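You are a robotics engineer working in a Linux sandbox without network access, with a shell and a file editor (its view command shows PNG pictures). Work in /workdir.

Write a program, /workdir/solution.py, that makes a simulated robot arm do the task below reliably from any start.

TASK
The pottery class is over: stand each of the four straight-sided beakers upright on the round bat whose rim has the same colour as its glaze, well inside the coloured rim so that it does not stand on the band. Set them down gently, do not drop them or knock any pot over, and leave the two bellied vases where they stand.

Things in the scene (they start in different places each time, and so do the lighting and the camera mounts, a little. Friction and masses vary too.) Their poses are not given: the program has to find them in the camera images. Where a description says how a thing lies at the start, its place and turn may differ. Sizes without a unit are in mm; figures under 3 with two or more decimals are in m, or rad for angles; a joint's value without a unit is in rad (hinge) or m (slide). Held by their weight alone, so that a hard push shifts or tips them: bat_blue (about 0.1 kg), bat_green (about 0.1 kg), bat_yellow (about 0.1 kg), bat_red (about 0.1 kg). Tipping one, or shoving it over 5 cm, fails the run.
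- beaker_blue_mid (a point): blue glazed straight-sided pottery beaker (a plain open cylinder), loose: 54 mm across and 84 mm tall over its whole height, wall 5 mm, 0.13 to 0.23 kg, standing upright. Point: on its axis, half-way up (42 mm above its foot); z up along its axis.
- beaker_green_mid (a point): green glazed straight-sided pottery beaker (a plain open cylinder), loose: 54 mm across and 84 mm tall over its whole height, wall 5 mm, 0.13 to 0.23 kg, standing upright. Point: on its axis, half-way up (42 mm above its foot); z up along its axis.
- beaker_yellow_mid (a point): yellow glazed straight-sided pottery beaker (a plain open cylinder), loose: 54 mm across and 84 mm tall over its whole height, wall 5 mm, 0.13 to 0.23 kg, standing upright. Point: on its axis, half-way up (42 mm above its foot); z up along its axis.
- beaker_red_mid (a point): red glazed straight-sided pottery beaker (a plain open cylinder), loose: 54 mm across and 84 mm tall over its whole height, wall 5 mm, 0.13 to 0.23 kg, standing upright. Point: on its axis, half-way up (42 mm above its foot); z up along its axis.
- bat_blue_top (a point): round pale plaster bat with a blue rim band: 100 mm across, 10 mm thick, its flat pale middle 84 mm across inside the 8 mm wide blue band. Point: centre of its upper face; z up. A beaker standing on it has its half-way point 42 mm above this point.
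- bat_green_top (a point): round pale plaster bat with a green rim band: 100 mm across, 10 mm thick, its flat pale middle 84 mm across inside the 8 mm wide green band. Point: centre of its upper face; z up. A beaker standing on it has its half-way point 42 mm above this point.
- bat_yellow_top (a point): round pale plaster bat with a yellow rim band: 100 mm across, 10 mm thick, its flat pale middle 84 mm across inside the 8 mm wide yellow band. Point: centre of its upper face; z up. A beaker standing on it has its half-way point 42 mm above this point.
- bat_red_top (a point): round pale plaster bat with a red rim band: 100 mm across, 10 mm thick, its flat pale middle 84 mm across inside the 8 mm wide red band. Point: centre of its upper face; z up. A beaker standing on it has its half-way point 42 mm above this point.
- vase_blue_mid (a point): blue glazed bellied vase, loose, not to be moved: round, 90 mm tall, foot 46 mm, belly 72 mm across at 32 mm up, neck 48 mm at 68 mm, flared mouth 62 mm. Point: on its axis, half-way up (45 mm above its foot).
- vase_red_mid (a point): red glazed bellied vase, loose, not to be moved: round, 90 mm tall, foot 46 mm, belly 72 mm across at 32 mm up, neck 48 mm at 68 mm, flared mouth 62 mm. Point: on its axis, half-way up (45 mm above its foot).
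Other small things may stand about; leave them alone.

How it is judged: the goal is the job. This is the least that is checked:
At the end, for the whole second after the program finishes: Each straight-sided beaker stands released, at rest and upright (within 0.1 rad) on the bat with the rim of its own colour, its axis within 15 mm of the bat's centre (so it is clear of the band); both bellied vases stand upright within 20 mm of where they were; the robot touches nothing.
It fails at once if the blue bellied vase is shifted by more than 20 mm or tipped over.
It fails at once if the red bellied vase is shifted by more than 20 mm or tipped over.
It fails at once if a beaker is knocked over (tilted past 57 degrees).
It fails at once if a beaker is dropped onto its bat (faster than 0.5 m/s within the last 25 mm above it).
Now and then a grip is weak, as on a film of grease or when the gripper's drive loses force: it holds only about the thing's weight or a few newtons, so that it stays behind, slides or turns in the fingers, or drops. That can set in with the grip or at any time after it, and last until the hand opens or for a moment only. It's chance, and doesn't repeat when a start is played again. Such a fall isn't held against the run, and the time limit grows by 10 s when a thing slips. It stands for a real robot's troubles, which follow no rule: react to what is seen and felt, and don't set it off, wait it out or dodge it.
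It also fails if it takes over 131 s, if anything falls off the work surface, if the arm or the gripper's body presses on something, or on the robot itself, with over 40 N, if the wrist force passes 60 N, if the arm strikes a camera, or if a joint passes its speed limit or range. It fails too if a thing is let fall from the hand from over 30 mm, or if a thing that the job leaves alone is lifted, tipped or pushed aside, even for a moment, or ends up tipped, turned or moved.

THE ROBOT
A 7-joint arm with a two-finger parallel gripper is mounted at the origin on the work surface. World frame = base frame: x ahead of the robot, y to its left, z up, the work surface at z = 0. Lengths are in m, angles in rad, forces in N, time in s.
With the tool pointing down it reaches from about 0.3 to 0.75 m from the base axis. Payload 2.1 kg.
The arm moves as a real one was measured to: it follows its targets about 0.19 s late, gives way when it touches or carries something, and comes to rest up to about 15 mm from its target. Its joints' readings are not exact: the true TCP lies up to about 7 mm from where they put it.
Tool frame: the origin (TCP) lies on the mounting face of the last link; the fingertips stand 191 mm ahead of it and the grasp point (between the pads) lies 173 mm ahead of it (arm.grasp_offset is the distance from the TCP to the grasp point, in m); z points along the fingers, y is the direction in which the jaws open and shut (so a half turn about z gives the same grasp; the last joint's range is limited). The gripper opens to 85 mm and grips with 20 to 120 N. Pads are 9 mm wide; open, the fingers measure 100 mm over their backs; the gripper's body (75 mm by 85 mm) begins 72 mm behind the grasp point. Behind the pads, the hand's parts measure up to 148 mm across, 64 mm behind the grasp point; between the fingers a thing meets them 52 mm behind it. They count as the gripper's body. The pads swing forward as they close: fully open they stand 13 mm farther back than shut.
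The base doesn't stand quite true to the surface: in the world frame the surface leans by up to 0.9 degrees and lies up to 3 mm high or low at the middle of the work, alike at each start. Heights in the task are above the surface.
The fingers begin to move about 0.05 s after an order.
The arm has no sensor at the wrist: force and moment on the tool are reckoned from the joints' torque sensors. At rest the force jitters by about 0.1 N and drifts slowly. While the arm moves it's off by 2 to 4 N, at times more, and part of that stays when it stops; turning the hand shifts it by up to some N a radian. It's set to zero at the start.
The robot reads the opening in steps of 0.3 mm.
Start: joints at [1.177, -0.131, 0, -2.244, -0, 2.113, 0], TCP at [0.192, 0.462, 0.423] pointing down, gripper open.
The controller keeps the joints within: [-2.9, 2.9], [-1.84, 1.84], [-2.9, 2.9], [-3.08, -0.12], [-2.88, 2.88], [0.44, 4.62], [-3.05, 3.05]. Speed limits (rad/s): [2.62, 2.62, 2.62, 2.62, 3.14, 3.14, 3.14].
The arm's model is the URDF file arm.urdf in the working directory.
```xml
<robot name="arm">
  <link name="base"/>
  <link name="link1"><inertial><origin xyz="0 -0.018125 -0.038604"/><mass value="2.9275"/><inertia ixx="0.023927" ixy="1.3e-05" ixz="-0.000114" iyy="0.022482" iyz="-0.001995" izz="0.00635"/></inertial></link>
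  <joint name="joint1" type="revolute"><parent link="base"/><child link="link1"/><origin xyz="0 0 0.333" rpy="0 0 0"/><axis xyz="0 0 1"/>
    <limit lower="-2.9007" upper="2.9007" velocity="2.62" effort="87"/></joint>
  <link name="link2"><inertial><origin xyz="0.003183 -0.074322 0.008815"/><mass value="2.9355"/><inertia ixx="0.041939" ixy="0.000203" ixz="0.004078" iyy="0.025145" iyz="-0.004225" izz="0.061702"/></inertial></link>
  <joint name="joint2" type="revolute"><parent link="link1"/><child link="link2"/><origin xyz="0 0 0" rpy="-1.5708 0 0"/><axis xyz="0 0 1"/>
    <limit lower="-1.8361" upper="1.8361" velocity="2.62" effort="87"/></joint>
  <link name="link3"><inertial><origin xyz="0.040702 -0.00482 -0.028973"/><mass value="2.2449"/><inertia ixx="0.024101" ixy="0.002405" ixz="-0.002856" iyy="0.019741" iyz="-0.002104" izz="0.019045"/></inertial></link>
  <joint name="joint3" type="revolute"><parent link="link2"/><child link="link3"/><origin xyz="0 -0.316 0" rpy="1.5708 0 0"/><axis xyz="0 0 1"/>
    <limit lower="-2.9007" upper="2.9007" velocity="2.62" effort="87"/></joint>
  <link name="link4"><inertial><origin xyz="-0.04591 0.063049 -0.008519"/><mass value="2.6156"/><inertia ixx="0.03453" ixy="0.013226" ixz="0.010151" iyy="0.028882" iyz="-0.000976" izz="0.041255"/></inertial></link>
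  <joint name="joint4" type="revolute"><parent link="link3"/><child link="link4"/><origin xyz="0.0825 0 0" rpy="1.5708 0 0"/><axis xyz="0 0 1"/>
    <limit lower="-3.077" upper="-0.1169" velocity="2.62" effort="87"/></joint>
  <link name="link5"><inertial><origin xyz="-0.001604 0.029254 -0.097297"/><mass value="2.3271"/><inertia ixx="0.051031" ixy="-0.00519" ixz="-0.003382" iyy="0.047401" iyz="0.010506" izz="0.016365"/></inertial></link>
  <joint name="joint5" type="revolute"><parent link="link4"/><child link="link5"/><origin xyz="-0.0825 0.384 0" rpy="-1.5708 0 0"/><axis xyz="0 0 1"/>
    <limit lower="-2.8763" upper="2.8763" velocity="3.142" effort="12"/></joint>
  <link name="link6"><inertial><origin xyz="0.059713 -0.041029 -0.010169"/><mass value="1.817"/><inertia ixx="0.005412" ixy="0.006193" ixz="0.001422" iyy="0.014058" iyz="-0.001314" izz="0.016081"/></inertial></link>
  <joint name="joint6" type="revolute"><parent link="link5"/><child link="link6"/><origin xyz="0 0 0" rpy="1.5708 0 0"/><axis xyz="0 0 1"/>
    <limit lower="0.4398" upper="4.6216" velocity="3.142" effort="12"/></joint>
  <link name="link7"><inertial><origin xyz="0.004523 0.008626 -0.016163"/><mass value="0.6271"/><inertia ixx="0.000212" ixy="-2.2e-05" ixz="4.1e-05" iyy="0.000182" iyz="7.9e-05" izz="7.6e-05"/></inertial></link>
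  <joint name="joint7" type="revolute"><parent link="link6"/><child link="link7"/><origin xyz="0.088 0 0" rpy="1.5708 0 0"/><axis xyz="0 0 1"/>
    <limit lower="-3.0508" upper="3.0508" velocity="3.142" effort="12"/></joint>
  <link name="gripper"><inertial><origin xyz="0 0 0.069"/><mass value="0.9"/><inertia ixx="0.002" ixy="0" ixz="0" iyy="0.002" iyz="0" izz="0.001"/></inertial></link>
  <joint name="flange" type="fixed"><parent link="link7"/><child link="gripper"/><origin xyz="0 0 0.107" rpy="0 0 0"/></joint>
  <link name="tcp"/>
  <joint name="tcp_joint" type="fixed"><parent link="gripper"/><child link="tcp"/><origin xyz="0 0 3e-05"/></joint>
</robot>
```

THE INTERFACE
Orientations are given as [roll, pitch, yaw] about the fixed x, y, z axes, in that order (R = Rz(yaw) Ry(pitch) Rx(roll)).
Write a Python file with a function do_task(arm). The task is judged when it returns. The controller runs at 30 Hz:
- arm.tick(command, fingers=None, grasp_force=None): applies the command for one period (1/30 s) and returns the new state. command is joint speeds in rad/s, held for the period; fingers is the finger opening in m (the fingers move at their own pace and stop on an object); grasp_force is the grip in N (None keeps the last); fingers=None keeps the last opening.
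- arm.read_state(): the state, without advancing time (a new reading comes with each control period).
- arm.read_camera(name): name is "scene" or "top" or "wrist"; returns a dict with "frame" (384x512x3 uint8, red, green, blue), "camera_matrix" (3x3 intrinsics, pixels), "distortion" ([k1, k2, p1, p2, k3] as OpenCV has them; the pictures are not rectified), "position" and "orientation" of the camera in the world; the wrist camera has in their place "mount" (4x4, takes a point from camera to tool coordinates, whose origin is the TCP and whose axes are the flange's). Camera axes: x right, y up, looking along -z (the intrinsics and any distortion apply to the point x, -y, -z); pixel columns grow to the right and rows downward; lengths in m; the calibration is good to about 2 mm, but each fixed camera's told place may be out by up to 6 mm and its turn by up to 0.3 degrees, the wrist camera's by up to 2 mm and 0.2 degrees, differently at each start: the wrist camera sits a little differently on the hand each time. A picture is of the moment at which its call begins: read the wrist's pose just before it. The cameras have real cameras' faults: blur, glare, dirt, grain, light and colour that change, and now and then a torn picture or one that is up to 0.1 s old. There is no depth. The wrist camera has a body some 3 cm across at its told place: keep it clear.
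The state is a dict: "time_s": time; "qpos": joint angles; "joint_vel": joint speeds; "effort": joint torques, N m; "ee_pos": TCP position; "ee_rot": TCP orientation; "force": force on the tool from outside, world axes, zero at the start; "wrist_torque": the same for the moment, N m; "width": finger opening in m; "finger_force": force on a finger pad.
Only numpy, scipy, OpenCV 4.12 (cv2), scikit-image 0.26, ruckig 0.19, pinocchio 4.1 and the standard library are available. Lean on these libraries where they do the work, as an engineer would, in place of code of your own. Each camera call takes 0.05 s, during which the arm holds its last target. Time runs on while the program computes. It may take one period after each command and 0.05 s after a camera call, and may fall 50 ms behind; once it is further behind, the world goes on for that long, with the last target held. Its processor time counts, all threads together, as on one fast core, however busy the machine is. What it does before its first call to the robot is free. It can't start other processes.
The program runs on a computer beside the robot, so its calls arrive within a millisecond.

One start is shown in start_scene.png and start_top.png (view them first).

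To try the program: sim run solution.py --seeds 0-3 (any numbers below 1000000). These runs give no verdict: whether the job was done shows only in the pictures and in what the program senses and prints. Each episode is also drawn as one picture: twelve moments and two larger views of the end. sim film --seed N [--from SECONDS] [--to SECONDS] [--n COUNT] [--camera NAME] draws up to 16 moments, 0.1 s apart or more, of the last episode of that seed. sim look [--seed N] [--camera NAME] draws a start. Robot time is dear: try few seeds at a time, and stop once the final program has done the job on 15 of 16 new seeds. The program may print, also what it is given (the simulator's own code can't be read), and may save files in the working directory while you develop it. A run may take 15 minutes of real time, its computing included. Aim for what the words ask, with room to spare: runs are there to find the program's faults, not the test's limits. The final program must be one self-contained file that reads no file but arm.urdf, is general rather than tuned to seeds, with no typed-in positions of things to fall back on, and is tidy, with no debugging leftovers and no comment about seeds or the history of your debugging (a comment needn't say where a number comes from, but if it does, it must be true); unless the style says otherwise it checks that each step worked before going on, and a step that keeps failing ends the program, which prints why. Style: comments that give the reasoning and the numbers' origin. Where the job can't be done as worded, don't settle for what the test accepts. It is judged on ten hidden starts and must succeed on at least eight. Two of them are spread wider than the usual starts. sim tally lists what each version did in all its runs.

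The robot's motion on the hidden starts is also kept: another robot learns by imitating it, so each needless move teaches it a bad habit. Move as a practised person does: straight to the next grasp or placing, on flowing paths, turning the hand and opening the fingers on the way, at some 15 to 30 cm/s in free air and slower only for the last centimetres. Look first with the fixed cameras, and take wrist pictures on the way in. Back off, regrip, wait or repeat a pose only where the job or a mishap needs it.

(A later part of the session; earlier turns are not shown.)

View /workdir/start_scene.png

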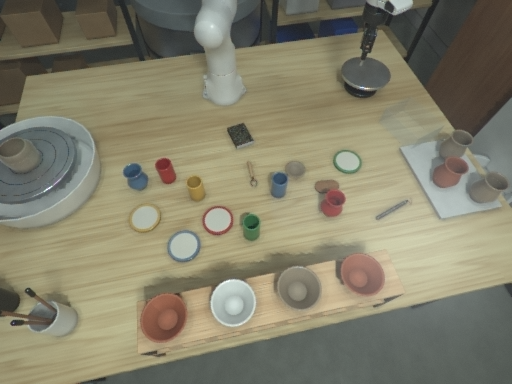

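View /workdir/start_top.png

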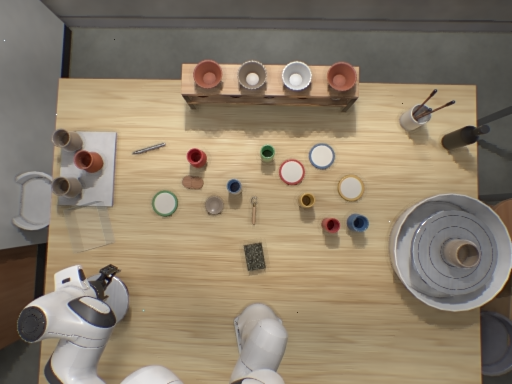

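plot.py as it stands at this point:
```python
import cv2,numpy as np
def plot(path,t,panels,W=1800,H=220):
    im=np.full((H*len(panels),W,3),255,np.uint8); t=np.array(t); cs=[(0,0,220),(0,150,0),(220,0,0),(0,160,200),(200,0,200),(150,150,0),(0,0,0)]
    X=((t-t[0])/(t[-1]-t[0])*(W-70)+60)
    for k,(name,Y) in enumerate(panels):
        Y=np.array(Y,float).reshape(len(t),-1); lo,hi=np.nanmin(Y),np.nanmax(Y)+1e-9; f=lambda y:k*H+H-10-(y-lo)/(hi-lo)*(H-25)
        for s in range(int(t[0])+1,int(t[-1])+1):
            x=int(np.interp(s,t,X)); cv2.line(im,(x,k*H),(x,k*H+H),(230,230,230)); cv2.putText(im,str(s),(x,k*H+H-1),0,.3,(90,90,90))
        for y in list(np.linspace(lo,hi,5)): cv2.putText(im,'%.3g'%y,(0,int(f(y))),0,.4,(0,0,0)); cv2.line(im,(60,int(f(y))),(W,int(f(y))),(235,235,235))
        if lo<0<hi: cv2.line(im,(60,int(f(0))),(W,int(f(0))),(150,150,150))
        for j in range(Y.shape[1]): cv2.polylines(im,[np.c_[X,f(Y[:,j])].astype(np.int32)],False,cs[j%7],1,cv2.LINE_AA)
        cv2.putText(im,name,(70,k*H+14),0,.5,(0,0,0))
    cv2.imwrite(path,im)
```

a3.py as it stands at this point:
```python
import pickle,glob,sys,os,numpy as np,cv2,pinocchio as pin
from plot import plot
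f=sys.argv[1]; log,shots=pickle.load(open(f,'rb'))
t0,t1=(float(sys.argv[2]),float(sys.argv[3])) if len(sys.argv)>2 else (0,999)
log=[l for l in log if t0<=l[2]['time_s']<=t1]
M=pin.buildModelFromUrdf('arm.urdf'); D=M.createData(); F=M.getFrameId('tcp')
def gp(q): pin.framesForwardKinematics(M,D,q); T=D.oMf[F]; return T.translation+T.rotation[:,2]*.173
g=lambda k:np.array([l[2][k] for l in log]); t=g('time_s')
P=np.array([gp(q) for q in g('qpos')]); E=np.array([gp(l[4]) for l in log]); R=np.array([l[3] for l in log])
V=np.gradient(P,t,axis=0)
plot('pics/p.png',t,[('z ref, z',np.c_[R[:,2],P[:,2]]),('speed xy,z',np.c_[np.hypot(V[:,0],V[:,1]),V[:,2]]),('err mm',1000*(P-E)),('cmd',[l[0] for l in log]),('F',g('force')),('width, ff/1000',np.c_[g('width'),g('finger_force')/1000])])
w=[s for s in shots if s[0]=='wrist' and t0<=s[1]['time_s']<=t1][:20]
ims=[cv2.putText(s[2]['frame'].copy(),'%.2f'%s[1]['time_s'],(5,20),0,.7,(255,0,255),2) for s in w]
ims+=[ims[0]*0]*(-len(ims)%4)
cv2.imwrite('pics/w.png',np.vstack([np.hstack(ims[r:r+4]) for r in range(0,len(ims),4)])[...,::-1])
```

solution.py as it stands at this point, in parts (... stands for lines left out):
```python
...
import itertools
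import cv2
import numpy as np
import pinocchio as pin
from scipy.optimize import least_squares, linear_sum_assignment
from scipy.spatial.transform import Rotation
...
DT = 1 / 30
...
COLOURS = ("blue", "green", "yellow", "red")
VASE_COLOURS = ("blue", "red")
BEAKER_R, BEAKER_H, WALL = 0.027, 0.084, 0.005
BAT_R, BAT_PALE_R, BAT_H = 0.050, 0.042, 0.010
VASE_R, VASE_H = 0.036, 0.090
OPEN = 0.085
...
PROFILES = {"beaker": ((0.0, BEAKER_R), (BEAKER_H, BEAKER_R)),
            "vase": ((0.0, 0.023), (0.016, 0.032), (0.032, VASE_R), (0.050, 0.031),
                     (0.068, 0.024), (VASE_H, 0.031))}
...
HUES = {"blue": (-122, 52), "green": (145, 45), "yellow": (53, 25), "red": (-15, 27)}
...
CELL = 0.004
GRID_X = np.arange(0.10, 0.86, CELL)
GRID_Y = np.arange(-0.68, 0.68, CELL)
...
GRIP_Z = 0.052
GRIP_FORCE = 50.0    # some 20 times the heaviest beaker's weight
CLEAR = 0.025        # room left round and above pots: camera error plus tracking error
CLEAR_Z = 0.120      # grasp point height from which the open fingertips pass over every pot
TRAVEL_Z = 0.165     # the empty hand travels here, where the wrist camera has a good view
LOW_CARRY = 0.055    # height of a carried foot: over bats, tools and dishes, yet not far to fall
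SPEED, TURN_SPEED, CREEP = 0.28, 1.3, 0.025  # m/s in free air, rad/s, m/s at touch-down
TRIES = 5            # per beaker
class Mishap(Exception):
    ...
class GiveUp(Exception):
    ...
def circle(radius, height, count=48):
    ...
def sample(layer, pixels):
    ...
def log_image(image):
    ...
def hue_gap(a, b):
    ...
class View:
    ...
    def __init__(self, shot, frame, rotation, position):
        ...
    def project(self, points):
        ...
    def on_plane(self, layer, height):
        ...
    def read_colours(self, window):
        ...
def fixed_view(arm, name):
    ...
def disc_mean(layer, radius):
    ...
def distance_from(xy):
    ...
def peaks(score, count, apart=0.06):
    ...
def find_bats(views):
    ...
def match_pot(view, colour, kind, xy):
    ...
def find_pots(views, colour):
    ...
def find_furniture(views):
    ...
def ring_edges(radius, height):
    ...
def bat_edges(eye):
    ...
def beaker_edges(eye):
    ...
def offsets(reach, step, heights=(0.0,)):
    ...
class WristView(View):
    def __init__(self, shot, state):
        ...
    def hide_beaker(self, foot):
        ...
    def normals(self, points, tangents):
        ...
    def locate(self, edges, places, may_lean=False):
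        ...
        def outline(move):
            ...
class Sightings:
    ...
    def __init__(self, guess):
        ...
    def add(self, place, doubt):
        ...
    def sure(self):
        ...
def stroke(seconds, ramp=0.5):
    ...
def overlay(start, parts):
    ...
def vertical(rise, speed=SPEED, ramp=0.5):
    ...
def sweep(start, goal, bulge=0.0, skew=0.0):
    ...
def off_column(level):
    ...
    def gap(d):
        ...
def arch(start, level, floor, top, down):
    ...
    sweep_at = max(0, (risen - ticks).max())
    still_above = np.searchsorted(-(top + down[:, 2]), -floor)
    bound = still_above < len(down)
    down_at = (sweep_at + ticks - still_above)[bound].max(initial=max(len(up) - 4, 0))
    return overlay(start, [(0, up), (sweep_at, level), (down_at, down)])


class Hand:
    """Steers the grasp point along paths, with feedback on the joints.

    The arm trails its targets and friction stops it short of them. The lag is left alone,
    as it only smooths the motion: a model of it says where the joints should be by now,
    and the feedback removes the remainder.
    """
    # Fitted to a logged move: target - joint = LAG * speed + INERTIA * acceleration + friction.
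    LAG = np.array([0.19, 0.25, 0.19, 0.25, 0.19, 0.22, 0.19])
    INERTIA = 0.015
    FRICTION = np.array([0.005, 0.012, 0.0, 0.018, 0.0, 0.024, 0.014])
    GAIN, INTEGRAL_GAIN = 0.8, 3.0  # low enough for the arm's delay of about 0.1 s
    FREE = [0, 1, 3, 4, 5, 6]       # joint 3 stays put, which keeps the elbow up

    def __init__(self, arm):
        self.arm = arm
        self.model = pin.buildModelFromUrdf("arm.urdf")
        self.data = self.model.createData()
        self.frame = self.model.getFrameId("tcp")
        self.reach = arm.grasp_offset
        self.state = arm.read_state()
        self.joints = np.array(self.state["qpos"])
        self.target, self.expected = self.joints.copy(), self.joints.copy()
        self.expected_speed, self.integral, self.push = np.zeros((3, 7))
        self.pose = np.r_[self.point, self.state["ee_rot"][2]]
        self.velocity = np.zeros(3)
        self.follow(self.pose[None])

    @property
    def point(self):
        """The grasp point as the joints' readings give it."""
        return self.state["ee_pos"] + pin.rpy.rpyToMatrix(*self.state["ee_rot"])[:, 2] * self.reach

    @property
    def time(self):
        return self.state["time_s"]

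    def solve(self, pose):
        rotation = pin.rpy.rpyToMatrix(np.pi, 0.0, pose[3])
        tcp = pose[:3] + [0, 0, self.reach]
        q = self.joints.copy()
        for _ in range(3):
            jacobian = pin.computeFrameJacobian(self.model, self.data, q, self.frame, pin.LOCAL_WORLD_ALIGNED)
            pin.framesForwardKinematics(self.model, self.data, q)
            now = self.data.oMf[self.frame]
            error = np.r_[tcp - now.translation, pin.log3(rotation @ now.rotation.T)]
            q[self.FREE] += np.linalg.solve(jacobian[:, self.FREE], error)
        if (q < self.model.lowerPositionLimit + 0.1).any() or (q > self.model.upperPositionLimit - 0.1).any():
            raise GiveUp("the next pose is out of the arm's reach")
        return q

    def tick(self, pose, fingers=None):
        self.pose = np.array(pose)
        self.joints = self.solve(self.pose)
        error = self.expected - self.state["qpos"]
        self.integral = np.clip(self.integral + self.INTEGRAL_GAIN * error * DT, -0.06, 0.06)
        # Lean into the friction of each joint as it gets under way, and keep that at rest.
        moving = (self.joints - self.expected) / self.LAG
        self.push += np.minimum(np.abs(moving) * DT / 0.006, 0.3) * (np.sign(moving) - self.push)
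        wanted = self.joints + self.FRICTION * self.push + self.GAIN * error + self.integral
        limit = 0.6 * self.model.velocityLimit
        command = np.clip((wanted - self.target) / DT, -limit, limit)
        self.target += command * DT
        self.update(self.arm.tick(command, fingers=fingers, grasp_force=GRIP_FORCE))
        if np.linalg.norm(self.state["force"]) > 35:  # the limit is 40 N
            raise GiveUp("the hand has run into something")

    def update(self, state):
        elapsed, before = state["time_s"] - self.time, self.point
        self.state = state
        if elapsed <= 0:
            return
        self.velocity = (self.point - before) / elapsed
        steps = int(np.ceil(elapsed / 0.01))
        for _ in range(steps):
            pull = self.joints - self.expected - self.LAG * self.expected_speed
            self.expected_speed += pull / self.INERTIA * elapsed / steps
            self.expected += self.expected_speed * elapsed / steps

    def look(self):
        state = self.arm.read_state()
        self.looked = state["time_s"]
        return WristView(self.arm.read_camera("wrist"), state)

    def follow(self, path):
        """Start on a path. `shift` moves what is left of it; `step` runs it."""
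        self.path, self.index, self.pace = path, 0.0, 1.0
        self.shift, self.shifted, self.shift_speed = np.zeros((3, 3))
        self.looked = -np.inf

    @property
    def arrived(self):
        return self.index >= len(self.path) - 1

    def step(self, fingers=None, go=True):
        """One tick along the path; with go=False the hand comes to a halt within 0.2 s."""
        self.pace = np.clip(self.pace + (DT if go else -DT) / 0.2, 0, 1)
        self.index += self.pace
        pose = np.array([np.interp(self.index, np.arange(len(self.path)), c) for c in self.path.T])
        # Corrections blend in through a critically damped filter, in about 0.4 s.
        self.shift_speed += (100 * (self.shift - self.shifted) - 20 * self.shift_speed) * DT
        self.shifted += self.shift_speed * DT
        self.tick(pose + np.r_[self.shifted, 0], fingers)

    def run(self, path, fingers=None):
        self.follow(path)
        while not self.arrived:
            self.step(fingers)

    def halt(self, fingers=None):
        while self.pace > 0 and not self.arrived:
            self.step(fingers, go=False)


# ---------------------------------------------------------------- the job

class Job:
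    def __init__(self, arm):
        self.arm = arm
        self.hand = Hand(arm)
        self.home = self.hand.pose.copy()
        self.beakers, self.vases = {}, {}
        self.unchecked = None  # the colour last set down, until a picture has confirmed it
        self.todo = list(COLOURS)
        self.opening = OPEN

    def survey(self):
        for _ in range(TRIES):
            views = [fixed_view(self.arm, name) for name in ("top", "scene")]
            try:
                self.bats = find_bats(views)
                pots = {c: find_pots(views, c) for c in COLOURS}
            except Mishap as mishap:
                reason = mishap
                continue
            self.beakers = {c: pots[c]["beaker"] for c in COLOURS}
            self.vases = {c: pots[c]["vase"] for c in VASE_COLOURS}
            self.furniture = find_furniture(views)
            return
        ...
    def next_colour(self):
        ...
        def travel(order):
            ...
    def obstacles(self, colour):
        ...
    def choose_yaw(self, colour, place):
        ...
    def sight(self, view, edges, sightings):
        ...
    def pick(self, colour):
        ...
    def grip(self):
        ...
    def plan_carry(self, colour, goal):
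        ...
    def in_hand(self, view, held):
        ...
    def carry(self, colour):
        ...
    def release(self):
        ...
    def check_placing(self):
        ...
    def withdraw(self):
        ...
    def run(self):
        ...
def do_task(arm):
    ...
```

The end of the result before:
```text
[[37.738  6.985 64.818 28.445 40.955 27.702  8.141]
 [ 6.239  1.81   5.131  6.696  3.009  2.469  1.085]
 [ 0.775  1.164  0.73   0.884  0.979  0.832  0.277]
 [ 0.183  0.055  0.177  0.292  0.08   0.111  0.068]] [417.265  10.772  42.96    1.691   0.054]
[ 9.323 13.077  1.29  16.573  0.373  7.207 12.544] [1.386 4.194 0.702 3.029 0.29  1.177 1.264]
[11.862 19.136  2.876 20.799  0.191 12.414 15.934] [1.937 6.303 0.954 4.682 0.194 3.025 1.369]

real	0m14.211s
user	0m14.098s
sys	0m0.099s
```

```bash
cd /workdir; python3 - <<'E'
s=open('solution.py').read()
a=s.index('class Hand:'); b=s.index('# ---------------------------------------------------------------- the job')
s=s[:a]+'''class Hand:
    """Steers the grasp point along paths.

    The arm hangs on its targets by springs and dampers, in the joints and at the tool, so it
    trails them unevenly and friction stops it short. The targets are led by just enough to
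    make it trail the path evenly, by LAG, and a slow integral removes what is left; stiffer
    feedback makes the hand bob, as the arm answers late.
    """
    # Rounded from a fit to logged moves; SI units.
    JOINT_SPRING = np.diag([38, 15, 60, 28, 40, 28, 8])
    JOINT_DAMPER = np.diag([6.2, 3.5, 5.1, 6.5, 3.0, 2.5, 1.1])
    TOOL_SPRING = np.diag([420, 420, 420, 11, 11, 11])
    TOOL_DAMPER = np.diag([43, 43, 43, 1.7, 1.7, 1.7])
    FRICTION = np.array([0.75, 1.1, 0.0, 0.85, 0.0, 0.8, 0.27])
    DELAY = 0.06
    LAG = 0.2
    INTEGRAL_GAIN = 1.5
    FREE = [0, 1, 3, 4, 5, 6]  # joint 3 stays put, which keeps the elbow up

    def __init__(self, arm):
        self.arm = arm
        self.model = pin.buildModelFromUrdf("arm.urdf")
        self.data = self.model.createData()
        self.frame = self.model.getFrameId("tcp")
        self.reach = arm.grasp_offset
        self.state = arm.read_state()
        self.joints = np.array(self.state["qpos"])
        self.target, self.expected = self.joints.copy(), self.joints.copy()
        self.speed, self.integral, self.push = np.zeros((3, 7))
        self.pose = np.r_[self.point, self.state["ee_rot"][2]]
        self.velocity = np.zeros(3)
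        self.fingers = OPEN
        self.follow(self.pose[None])

    @property
    def point(self):
        """The grasp point as the joints' readings give it."""
        return self.state["ee_pos"] + pin.rpy.rpyToMatrix(*self.state["ee_rot"])[:, 2] * self.reach

    @property
    def time(self):
        return self.state["time_s"]

    def solve(self, pose):
        """The joints for a pose near the last one, and the Jacobian there."""
        rotation = pin.rpy.rpyToMatrix(np.pi, 0.0, pose[3])
        tcp = pose[:3] + [0, 0, self.reach]
        q = self.joints.copy()
        for _ in range(3):
            jacobian = pin.computeFrameJacobian(self.model, self.data, q, self.frame, pin.LOCAL_WORLD_ALIGNED)
            pin.framesForwardKinematics(self.model, self.data, q)
            now = self.data.oMf[self.frame]
            error = np.r_[tcp - now.translation, pin.log3(rotation @ now.rotation.T)]
            q[self.FREE] += np.linalg.solve(jacobian[:, self.FREE], error)
        if (q < self.model.lowerPositionLimit + 0.1).any() or (q > self.model.upperPositionLimit - 0.1).any():
            raise GiveUp("the next pose is out of the arm's reach")
        return q, jacobian

    def tick(self, pose):
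        self.pose = np.array(pose)
        self.joints, jacobian = self.solve(self.pose)
        # Where the joints should be follows the path through a critically damped filter.
        rate = 2 / self.LAG
        acceleration = rate ** 2 * (self.joints - self.expected) - 2 * rate * self.speed
        soon, speed = self.expected + self.DELAY * self.speed, self.speed + self.DELAY * acceleration
        # Friction reverses as a joint gets under way, and is still there once it has stopped.
        self.push += np.minimum(np.abs(speed) * DT / 0.002, 0.4) * (np.sign(speed) - self.push)
        torque = (self.JOINT_DAMPER + jacobian.T @ self.TOOL_DAMPER @ jacobian) @ speed \\
            + pin.crba(self.model, self.data, self.joints) @ acceleration + self.FRICTION * self.push
        lead = np.linalg.solve(self.JOINT_SPRING + jacobian.T @ self.TOOL_SPRING @ jacobian, torque)
        error = self.expected - self.state["qpos"]
        self.integral = np.clip(self.integral + self.INTEGRAL_GAIN * error * DT, -0.06, 0.06)
        limit = 0.7 * self.model.velocityLimit
        command = np.clip((soon + lead + self.integral - self.target) / DT, -limit, limit)
        self.target += command * DT
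        self.update(self.arm.tick(command, fingers=self.fingers, grasp_force=GRIP_FORCE))

    def update(self, state):
        elapsed, before, pressed = state["time_s"] - self.time, self.point, self.state["force"]
        self.state = state
        self.velocity = (self.point - before) / elapsed
        steps, rate = int(np.ceil(elapsed / 0.005)), 2 / self.LAG
        for _ in range(steps):
            self.speed += (rate ** 2 * (self.joints - self.expected) - 2 * rate * self.speed) * elapsed / steps
            self.expected += self.speed * elapsed / steps
        # The limit is 40 N. One reading is not enough: the lightest knock shows as a spike.
        if min(np.linalg.norm(pressed), np.linalg.norm(state["force"])) > 25:
            raise GiveUp("the hand has run into something")

    def follow(self, path):
        """Start on a path. `step` runs it, `shift` moves it, and go=False halts within 0.2 s."""
        self.path, self.index, self.pace, self.go = path, 0.0, 1.0, True
        self.shift, self.shifted, self.shift_speed = np.zeros((3, 3))
        self.looked = -np.inf

    @property
    def arrived(self):
        return self.index >= len(self.path) - 1

    def step(self, ticks=1.0):
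        self.pace = np.clip(self.pace + (DT if self.go else -DT) / 0.2, 0, 1)
        self.index += self.pace * ticks
        pose = np.array([np.interp(self.index, np.arange(len(self.path)), c) for c in self.path.T])
        # Corrections blend in through a critically damped filter, in about 0.4 s.
        self.shift_speed += (100 * (self.shift - self.shifted) - 20 * self.shift_speed) * DT
        self.shifted += self.shift_speed * DT
        self.tick(pose + np.r_[self.shifted, 0])

    def look(self):
        """A wrist picture on the move.

        The target stands still for 1.5 ticks meanwhile. Making up half of that before and
        half after keeps the hand's speed even.
        """
        self.step(1.75)
        state = self.state
        shot = self.arm.read_camera("wrist")
        self.step(1.75)
        self.looked = state["time_s"]
        return WristView(shot, state)

    def run(self, path):
        self.follow(path)
        while not self.arrived:
            self.step()

    def halt(self):
        self.go = False
        while self.pace > 0 and not self.arrived:
            self.step()


'''+s[b:]
open('solution.py','w').write(s)
E
cat > tune.py <<'E'
import numpy as np,pinocchio as pin,sys
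import solution as S
from plot import plot
M=pin.buildModelFromUrdf('arm.urdf'); D=M.createData(); F=M.getFrameId('tcp'); h=1/120
PF=np.load('plant.npy'); PB=PF.copy(); PB[1]=25;PB[8]=5;PB[14:21]*=1.2;PB[21:28]=[.3]*4+[.1]*3
def gp(q): pin.framesForwardKinematics(M,D,q); T=D.oMf[F]; return T.translation+T.rotation[:,2]*.173
class Plant:
    grasp_offset=.173
    def __init__(s,p): s.p=p; s.q=np.array([1.177,-.131,0,-2.244,0,2.113,0]); s.v=s.q*0; s.u=s.q.copy(); s.qt=s.q.copy(); s.t=0; s.log=[]; s.load=0
    def adv(s,c,n):
        p=s.p;Kx,Kr,Dx,Dr,tau=p[28:]
        for _ in range(n):
            s.qt=s.qt+c*h; J=pin.computeFrameJacobian(M,D,s.q,F,pin.LOCAL_WORLD_ALIGNED); A=J[:3].T@J[:3]; R=J[3:].T@J[3:]
            K=np.diag(p[:7])+Kx*A+Kr*R; Dm=np.diag(p[7:14])+Dx*A+Dr*R; Mm=pin.crba(M,D,s.q)+np.diag(p[21:28])
            s.u+=(s.qt-s.u)*(1-np.exp(-h/tau)); rhs=Mm@s.v+h*(K@(s.u-s.q)-J[2]*s.load); w=s.v
            for _ in range(2): w=np.linalg.solve(Mm+h*Dm+h*np.diag(p[14:21]/np.sqrt(w*w+1e-6)),rhs)
            s.v=w; s.q=s.q+h*w; s.t+=h
    def read_state(s):
        gp(s.q); T=D.oMf[F]; return dict(time_s=s.t,qpos=s.q.copy(),ee_pos=T.translation.copy(),ee_rot=pin.rpy.matrixToRpy(T.rotation),force=np.zeros(3))
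    def tick(s,c,**k): s.adv(c,4); s.c=c; return s.read_state()
    def read_camera(s,n): s.adv(0,6)
S.WristView=lambda *a:None
def trial(p,draw=False):
    a=Plant(p); H=S.Hand(a); L=[]; ends=[]; up=H.update
    def u(st): up(st); L.append((a.t,gp(a.q),gp(H.expected),a.c))
    H.update=u
    for k,(x,y) in enumerate([(.37,.35),(.56,-.19),(.35,-.36),(.61,-.34),(.42,-.1),(.69,-.2),(.6,.22),(.68,.11)]):
        g=np.array([x,y,.055,np.arctan2(y,x)*.8]); lv=S.sweep(H.pose,g); top=.11 if k%2 else .165; a.load=1.8*(k%2)
        fl=np.where(np.minimum(*S.off_column(lv))>.002,top-.03,0); H.follow(S.arch(H.pose,lv,fl,top,S.vertical(.055-top,.16 if k%2==0 else .06,.6)))
        while not H.arrived:
            if k%2 and H.time>H.looked+.5: H.look()
            H.step()
        for i in range(8): H.step()
        ends.append(gp(a.q)-g[:3])
        for i in range(8): H.step()
    t,P,E,C=map(np.array,zip(*L)); V=np.gradient(P,t,axis=0)
    if draw: plot('pics/p.png',t,[('z',np.c_[E[:,2],P[:,2]]),('v',np.c_[np.hypot(V[:,0],V[:,1]),V[:,2]]),('err',1000*(P-E)),('cmd',C)])
    return 'rms %s max %s end %s cmd %.2f'%((1000*(P-E).std(0)).round(1),(1000*abs(P-E).max(0)).round(1),(1000*np.abs(ends).max(0)).round(1),abs(C).max())
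for dl,ki in [(.06,0),(.06,1.5),(.04,1.5),(.08,1.5),(.06,2.5)]:
    S.Hand.DELAY=dl;S.Hand.INTEGRAL_GAIN=ki; print(dl,ki,trial(PF,(dl,ki)==(.06,1.5)),'|',trial(PB))
E
OMP_NUM_THREADS=1 python3 tune.py
```

View /workdir/pics/p.png

```text
0.06 0 rms [1.8 1.7 4.1] max [ 6.5  5.1 14.2] end [1.3 0.9 3.4] cmd 1.83 | rms [1.9 1.6 3.8] max [ 5.8  4.5 13.8] end [1.4 0.7 2.8] cmd 1.83
0.06 1.5 rms [2.5 1.9 4.5] max [ 8.9  6.3 13.4] end [4.  1.5 3.3] cmd 1.83 | rms [2.3 1.8 3.7] max [ 7.4  5.4 11.6] end [3.5 1.2 3.7] cmd 1.83
0.04 1.5 rms [3.4 1.9 3.5] max [ 9.4  5.8 10.8] end [4.5 2.8 2.5] cmd 1.83 | rms [3.3 2.  3. ] max [8.7 6.7 8.9] end [3.7 2.6 1.6] cmd 1.83
0.08 1.5 rms [3.4 3.7 6.2] max [ 9.5 10.9 18. ] end [6.7 2.5 4.9] cmd 1.83 | rms [3.3 3.6 5.3] max [ 8.7 10.2 15.9] end [6.  2.4 5.5] cmd 1.83
0.06 2.5 rms [2.5 2.  5.7] max [11.2  7.  21.6] end [4.5 2.1 4.4] cmd 1.83 | rms [2.3 2.  4.4] max [ 9.6  6.5 15.2] end [3.4 1.7 5. ] cmd 1.83
```

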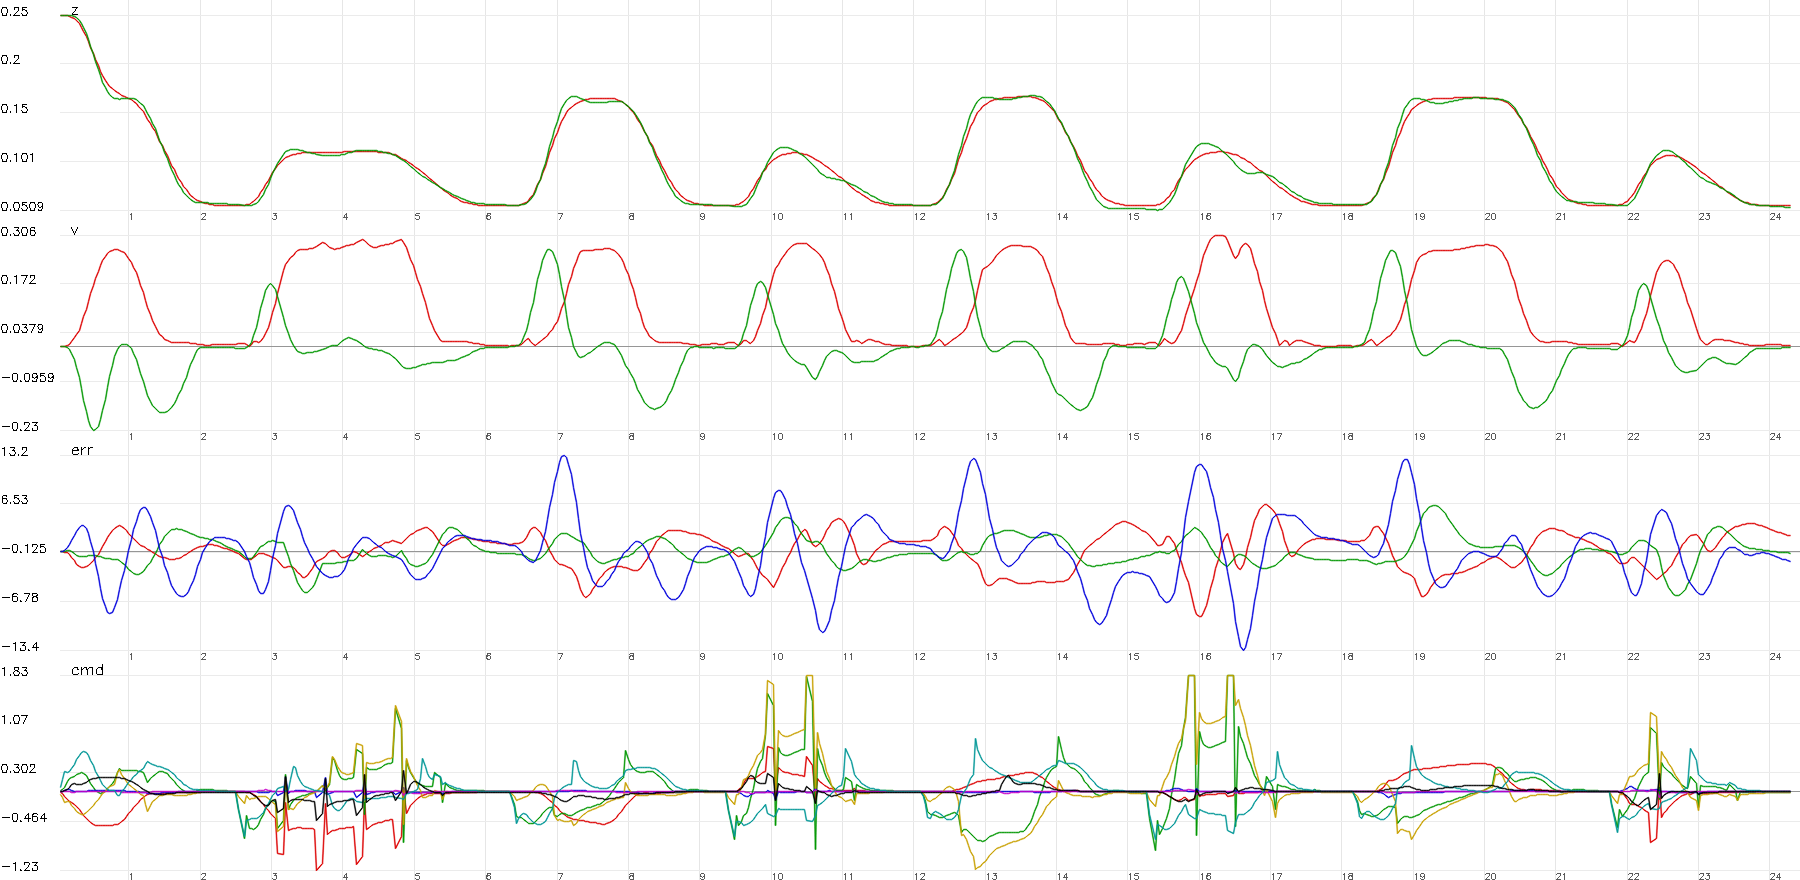

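```bash
cd /workdir; python3 - <<'E'
s=open('solution.py').read()
s=s.replace('''        self.integral = np.clip(self.integral + self.INTEGRAL_GAIN * error * DT, -0.06, 0.06)
        limit = 0.7 * self.model.velocityLimit
        command = np.clip((soon + lead + self.integral - self.target) / DT, -limit, limit)
''','''        # At speed the error is mostly one of timing, so the integral works only when slow.
        slow = 1 / (1 + (np.linalg.norm(jacobian[:3] @ self.speed) / self.SLOW) ** 2)
        self.integral += (slow * self.INTEGRAL_GAIN * error - (1 - slow) * self.integral) * DT
        self.integral = np.clip(self.integral, -0.04, 0.04)
        command = (soon + lead + self.integral - self.target) / DT
        command /= max(1, np.abs(command / self.model.velocityLimit).max() / 0.85)
''').replace("    LAG = 0.2\n","    LAG = 0.2\n    SLOW = 0.05\n    MS = 1\n    AD = 1\n").replace("+ pin.crba(","+ self.MS * pin.crba(").replace("self.speed + self.DELAY * acc","self.speed + self.AD * self.DELAY * acc")
open('solution.py','w').write(s)
s=open('tune.py').read()
s=s[:s.index('for dl,ki')]+'''
for dl,ki,ms,ad,lag in [(.06,2,1,1,.2),(.05,2,1,1,.2),(.06,2,1.3,1,.2),(.06,2,.7,1,.2),(.06,2,1,1.5,.2),(.06,2,1,.5,.2),(.06,2,1,1.5,.25),(.06,3,1,1.5,.2),(.06,2,.7,1.5,.2),(.06,2,.7,2,.2)]:
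    H=S.Hand; H.DELAY=dl;H.INTEGRAL_GAIN=ki;H.MS=ms;H.AD=ad;H.LAG=lag; print(dl,ki,ms,ad,lag,trial(PF),'|',trial(PB))
'''
open('tune.py','w').write(s)
E
OMP_NUM_THREADS=1 python3 tune.py
```

```text
0.06 2 1 1 0.2 rms [2.2 1.8 4. ] max [ 5.8  5.5 13.1] end [2.2 1.1 2.1] cmd 2.23 | rms [2.1 1.6 3.8] max [ 5.6  4.4 11.2] end [1.1 0.6 2.9] cmd 2.23
0.05 2 1 1 0.2 rms [2.  1.2 3.5] max [ 7.1  3.7 10.5] end [2.1 1.1 2.1] cmd 2.23 | rms [2.  1.3 3.4] max [6.8 5.3 8.8] end [0.8 0.5 2.8] cmd 2.23
0.06 2 1.3 1 0.2 rms [2.2 2.5 4.6] max [ 6.   8.  15.3] end [2.3 1.  3.2] cmd 2.23 | rms [2.2 2.2 4.5] max [ 5.8  6.6 13.7] end [1.2 0.7 4.1] cmd 2.23
0.06 2 0.7 1 0.2 rms [2.5 1.5 4. ] max [ 6.7  4.7 11.9] end [2.7 1.5 1.8] cmd 2.23 | rms [2.4 1.5 3.6] max [ 7.1  5.5 10.1] end [1.3 0.6 1.5] cmd 2.23
0.06 2 1 1.5 0.2 rms [2.2 2.5 4.4] max [ 6.1  7.9 14.4] end [1.7 0.9 3. ] cmd 2.23 | rms [2.4 2.3 4.2] max [ 6.4  6.6 12.4] end [1.4 1.  3.9] cmd 2.23
0.06 2 1 0.5 0.2 rms [3.1 1.7 4.2] max [ 8.5  4.8 13.1] end [3.8 1.8 1.6] cmd 2.23 | rms [3.  1.7 3.7] max [ 8.8  6.4 10.6] end [2.8 1.1 1.9] cmd 2.23
0.06 2 1 1.5 0.25 rms [1.5 1.3 3.2] max [4.3 4.2 9.5] end [1.2 1.  4.3] cmd 2.23 | rms [1.8 1.3 3.2] max [5.3 3.4 8.3] end [1.8 1.  4.8] cmd 2.23
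0.06 3 1 1.5 0.2 rms [2.2 2.5 4.3] max [ 6.1  8.1 14.3] end [1.9 1.1 3.2] cmd 2.23 | rms [2.4 2.3 4.2] max [ 6.3  6.7 12.5] end [1.3 1.1 3.9] cmd 2.23
0.06 2 0.7 1.5 0.2 rms [1.9 1.8 3.8] max [ 5.2  5.4 12.3] end [1.5 0.9 1.8] cmd 2.23 | rms [2.  1.7 3.6] max [ 5.9  4.3 10.2] end [1.2 0.7 2.6] cmd 2.23
0.06 2 0.7 2 0.2 rms [2.4 2.7 4.1] max [ 6.5  8.2 13.3] end [1.7 1.  2.7] cmd 2.23 | rms [2.7 2.5 3.9] max [ 7.7  7.  11.5] end [1.5 0.9 3.6] cmd 2.23
```

```bash
cd /workdir; cat > a4.py <<'E'
import pickle,glob
from solution import *
np.set_printoptions(precision=1,suppress=True)
log,shots,bats,pots=pickle.load(open(sorted(glob.glob('data/e1*'))[-1],'rb'))
for (c,k),st,sh in shots[1::3]+shots[2::3]:
  for lin in (0,1):
    v=WristView(sh,st)
    if lin: v.tones=cv2.GaussianBlur(cv2.medianBlur(v.image,3).astype(np.float32)/120,(0,0),.8)
    g=np.r_[bats[c],.01] if k=='bat' else np.r_[pots[c]['beaker'],0]
    p,l,s=v.locate(bat_edges if k=='bat' else beaker_edges,g+offsets(.026,.002)); o=[1000*(p-g)]
    for r,z in (((.042,0),(.05,0)) if k=='bat' else ((.022,.084),(.027,.084))):
        o.append(1000*(v.locate(lambda e:ring_edges(r,z),p[None])[0]-g))
    print(c,k,lin,*o)
log,shots=pickle.load(open('data/r_16380925.pkl','rb'))
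w=[s for s in shots if s[0]=='wrist']
ims=[cv2.resize(s[2]['frame'][110:340,120:350],None,fx=4,fy=4,interpolation=cv2.INTER_CUBIC) for s in (w[10],w[20])]
cv2.imwrite('pics/w.png',np.hstack(ims)[...,::-1])
E
python3 a4.py
```

View /workdir/pics/w.png

```text
blue beaker 0 [ 3.1 -8.9  3.7] [ 1.9 -6.1  6. ] [ 3.1 -7.   2.4]
blue beaker 1 [ 3.1 -8.7  4.2] [ 1.3 -5.9  7.6] [ 2.9 -7.   3.2]
green beaker 0 [-0.5 -8.   6.4] [-1.2 -4.9 10.3] [ 0.  -6.7  5.5]
green beaker 1 [-0.7 -7.8  7.1] [-1.3 -4.7 10.8] [-0.1 -6.6  6. ]
yellow beaker 0 [ 1.2 -6.4  3.6] [ 0.2 -4.4  5.8] [ 2.4 -5.4  0.5]
yellow beaker 1 [ 1.1 -6.3  3.9] [-0.  -4.2  6.4] [ 2.5 -5.4  0.4]
red beaker 0 [ 4.2 -3.6  0.7] [ 2.4 -2.7  4. ] [ 4.  -2.7 -0.5]
red beaker 1 [ 3.8 -3.2  1.2] [ 2.  -2.7  5. ] [ 3.7 -2.7  0.1]
blue bat 0 [-0.5 -7.5  7.9] [-1.1 -6.9 10.5] [-1.4 -7.  10. ]
blue bat 1 [-0.7 -7.6  7.5] [-1.1 -7.  10. ] [-1.4 -6.8 10.3]
green bat 0 [ 1.5 -4.5  5.1] [ 1.6 -4.5  5.5] [-1.1 -4.7 11.7]
green bat 1 [ 1.7 -4.6  4.6] [ 1.9 -4.7  4.3] [-1.  -4.5 12.6]
yellow bat 0 [ 1.5 -6.6  5.7] [ 1.3 -6.5  6.1] [ 1.6 -6.8  5.6]
yellow bat 1 [ 1.6 -6.7  4.7] [ 1.8 -6.6  4.2] [ 1.7 -6.7  4.9]
red bat 0 [-0.9 -5.4  8. ] [-1.1 -5.3  9.6] [-0.8 -5.6  6.6]
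red bat 1 [-0.3 -5.1  6.8] [-0.6 -5.2  8.3] [-0.1 -5.1  5.5]
```

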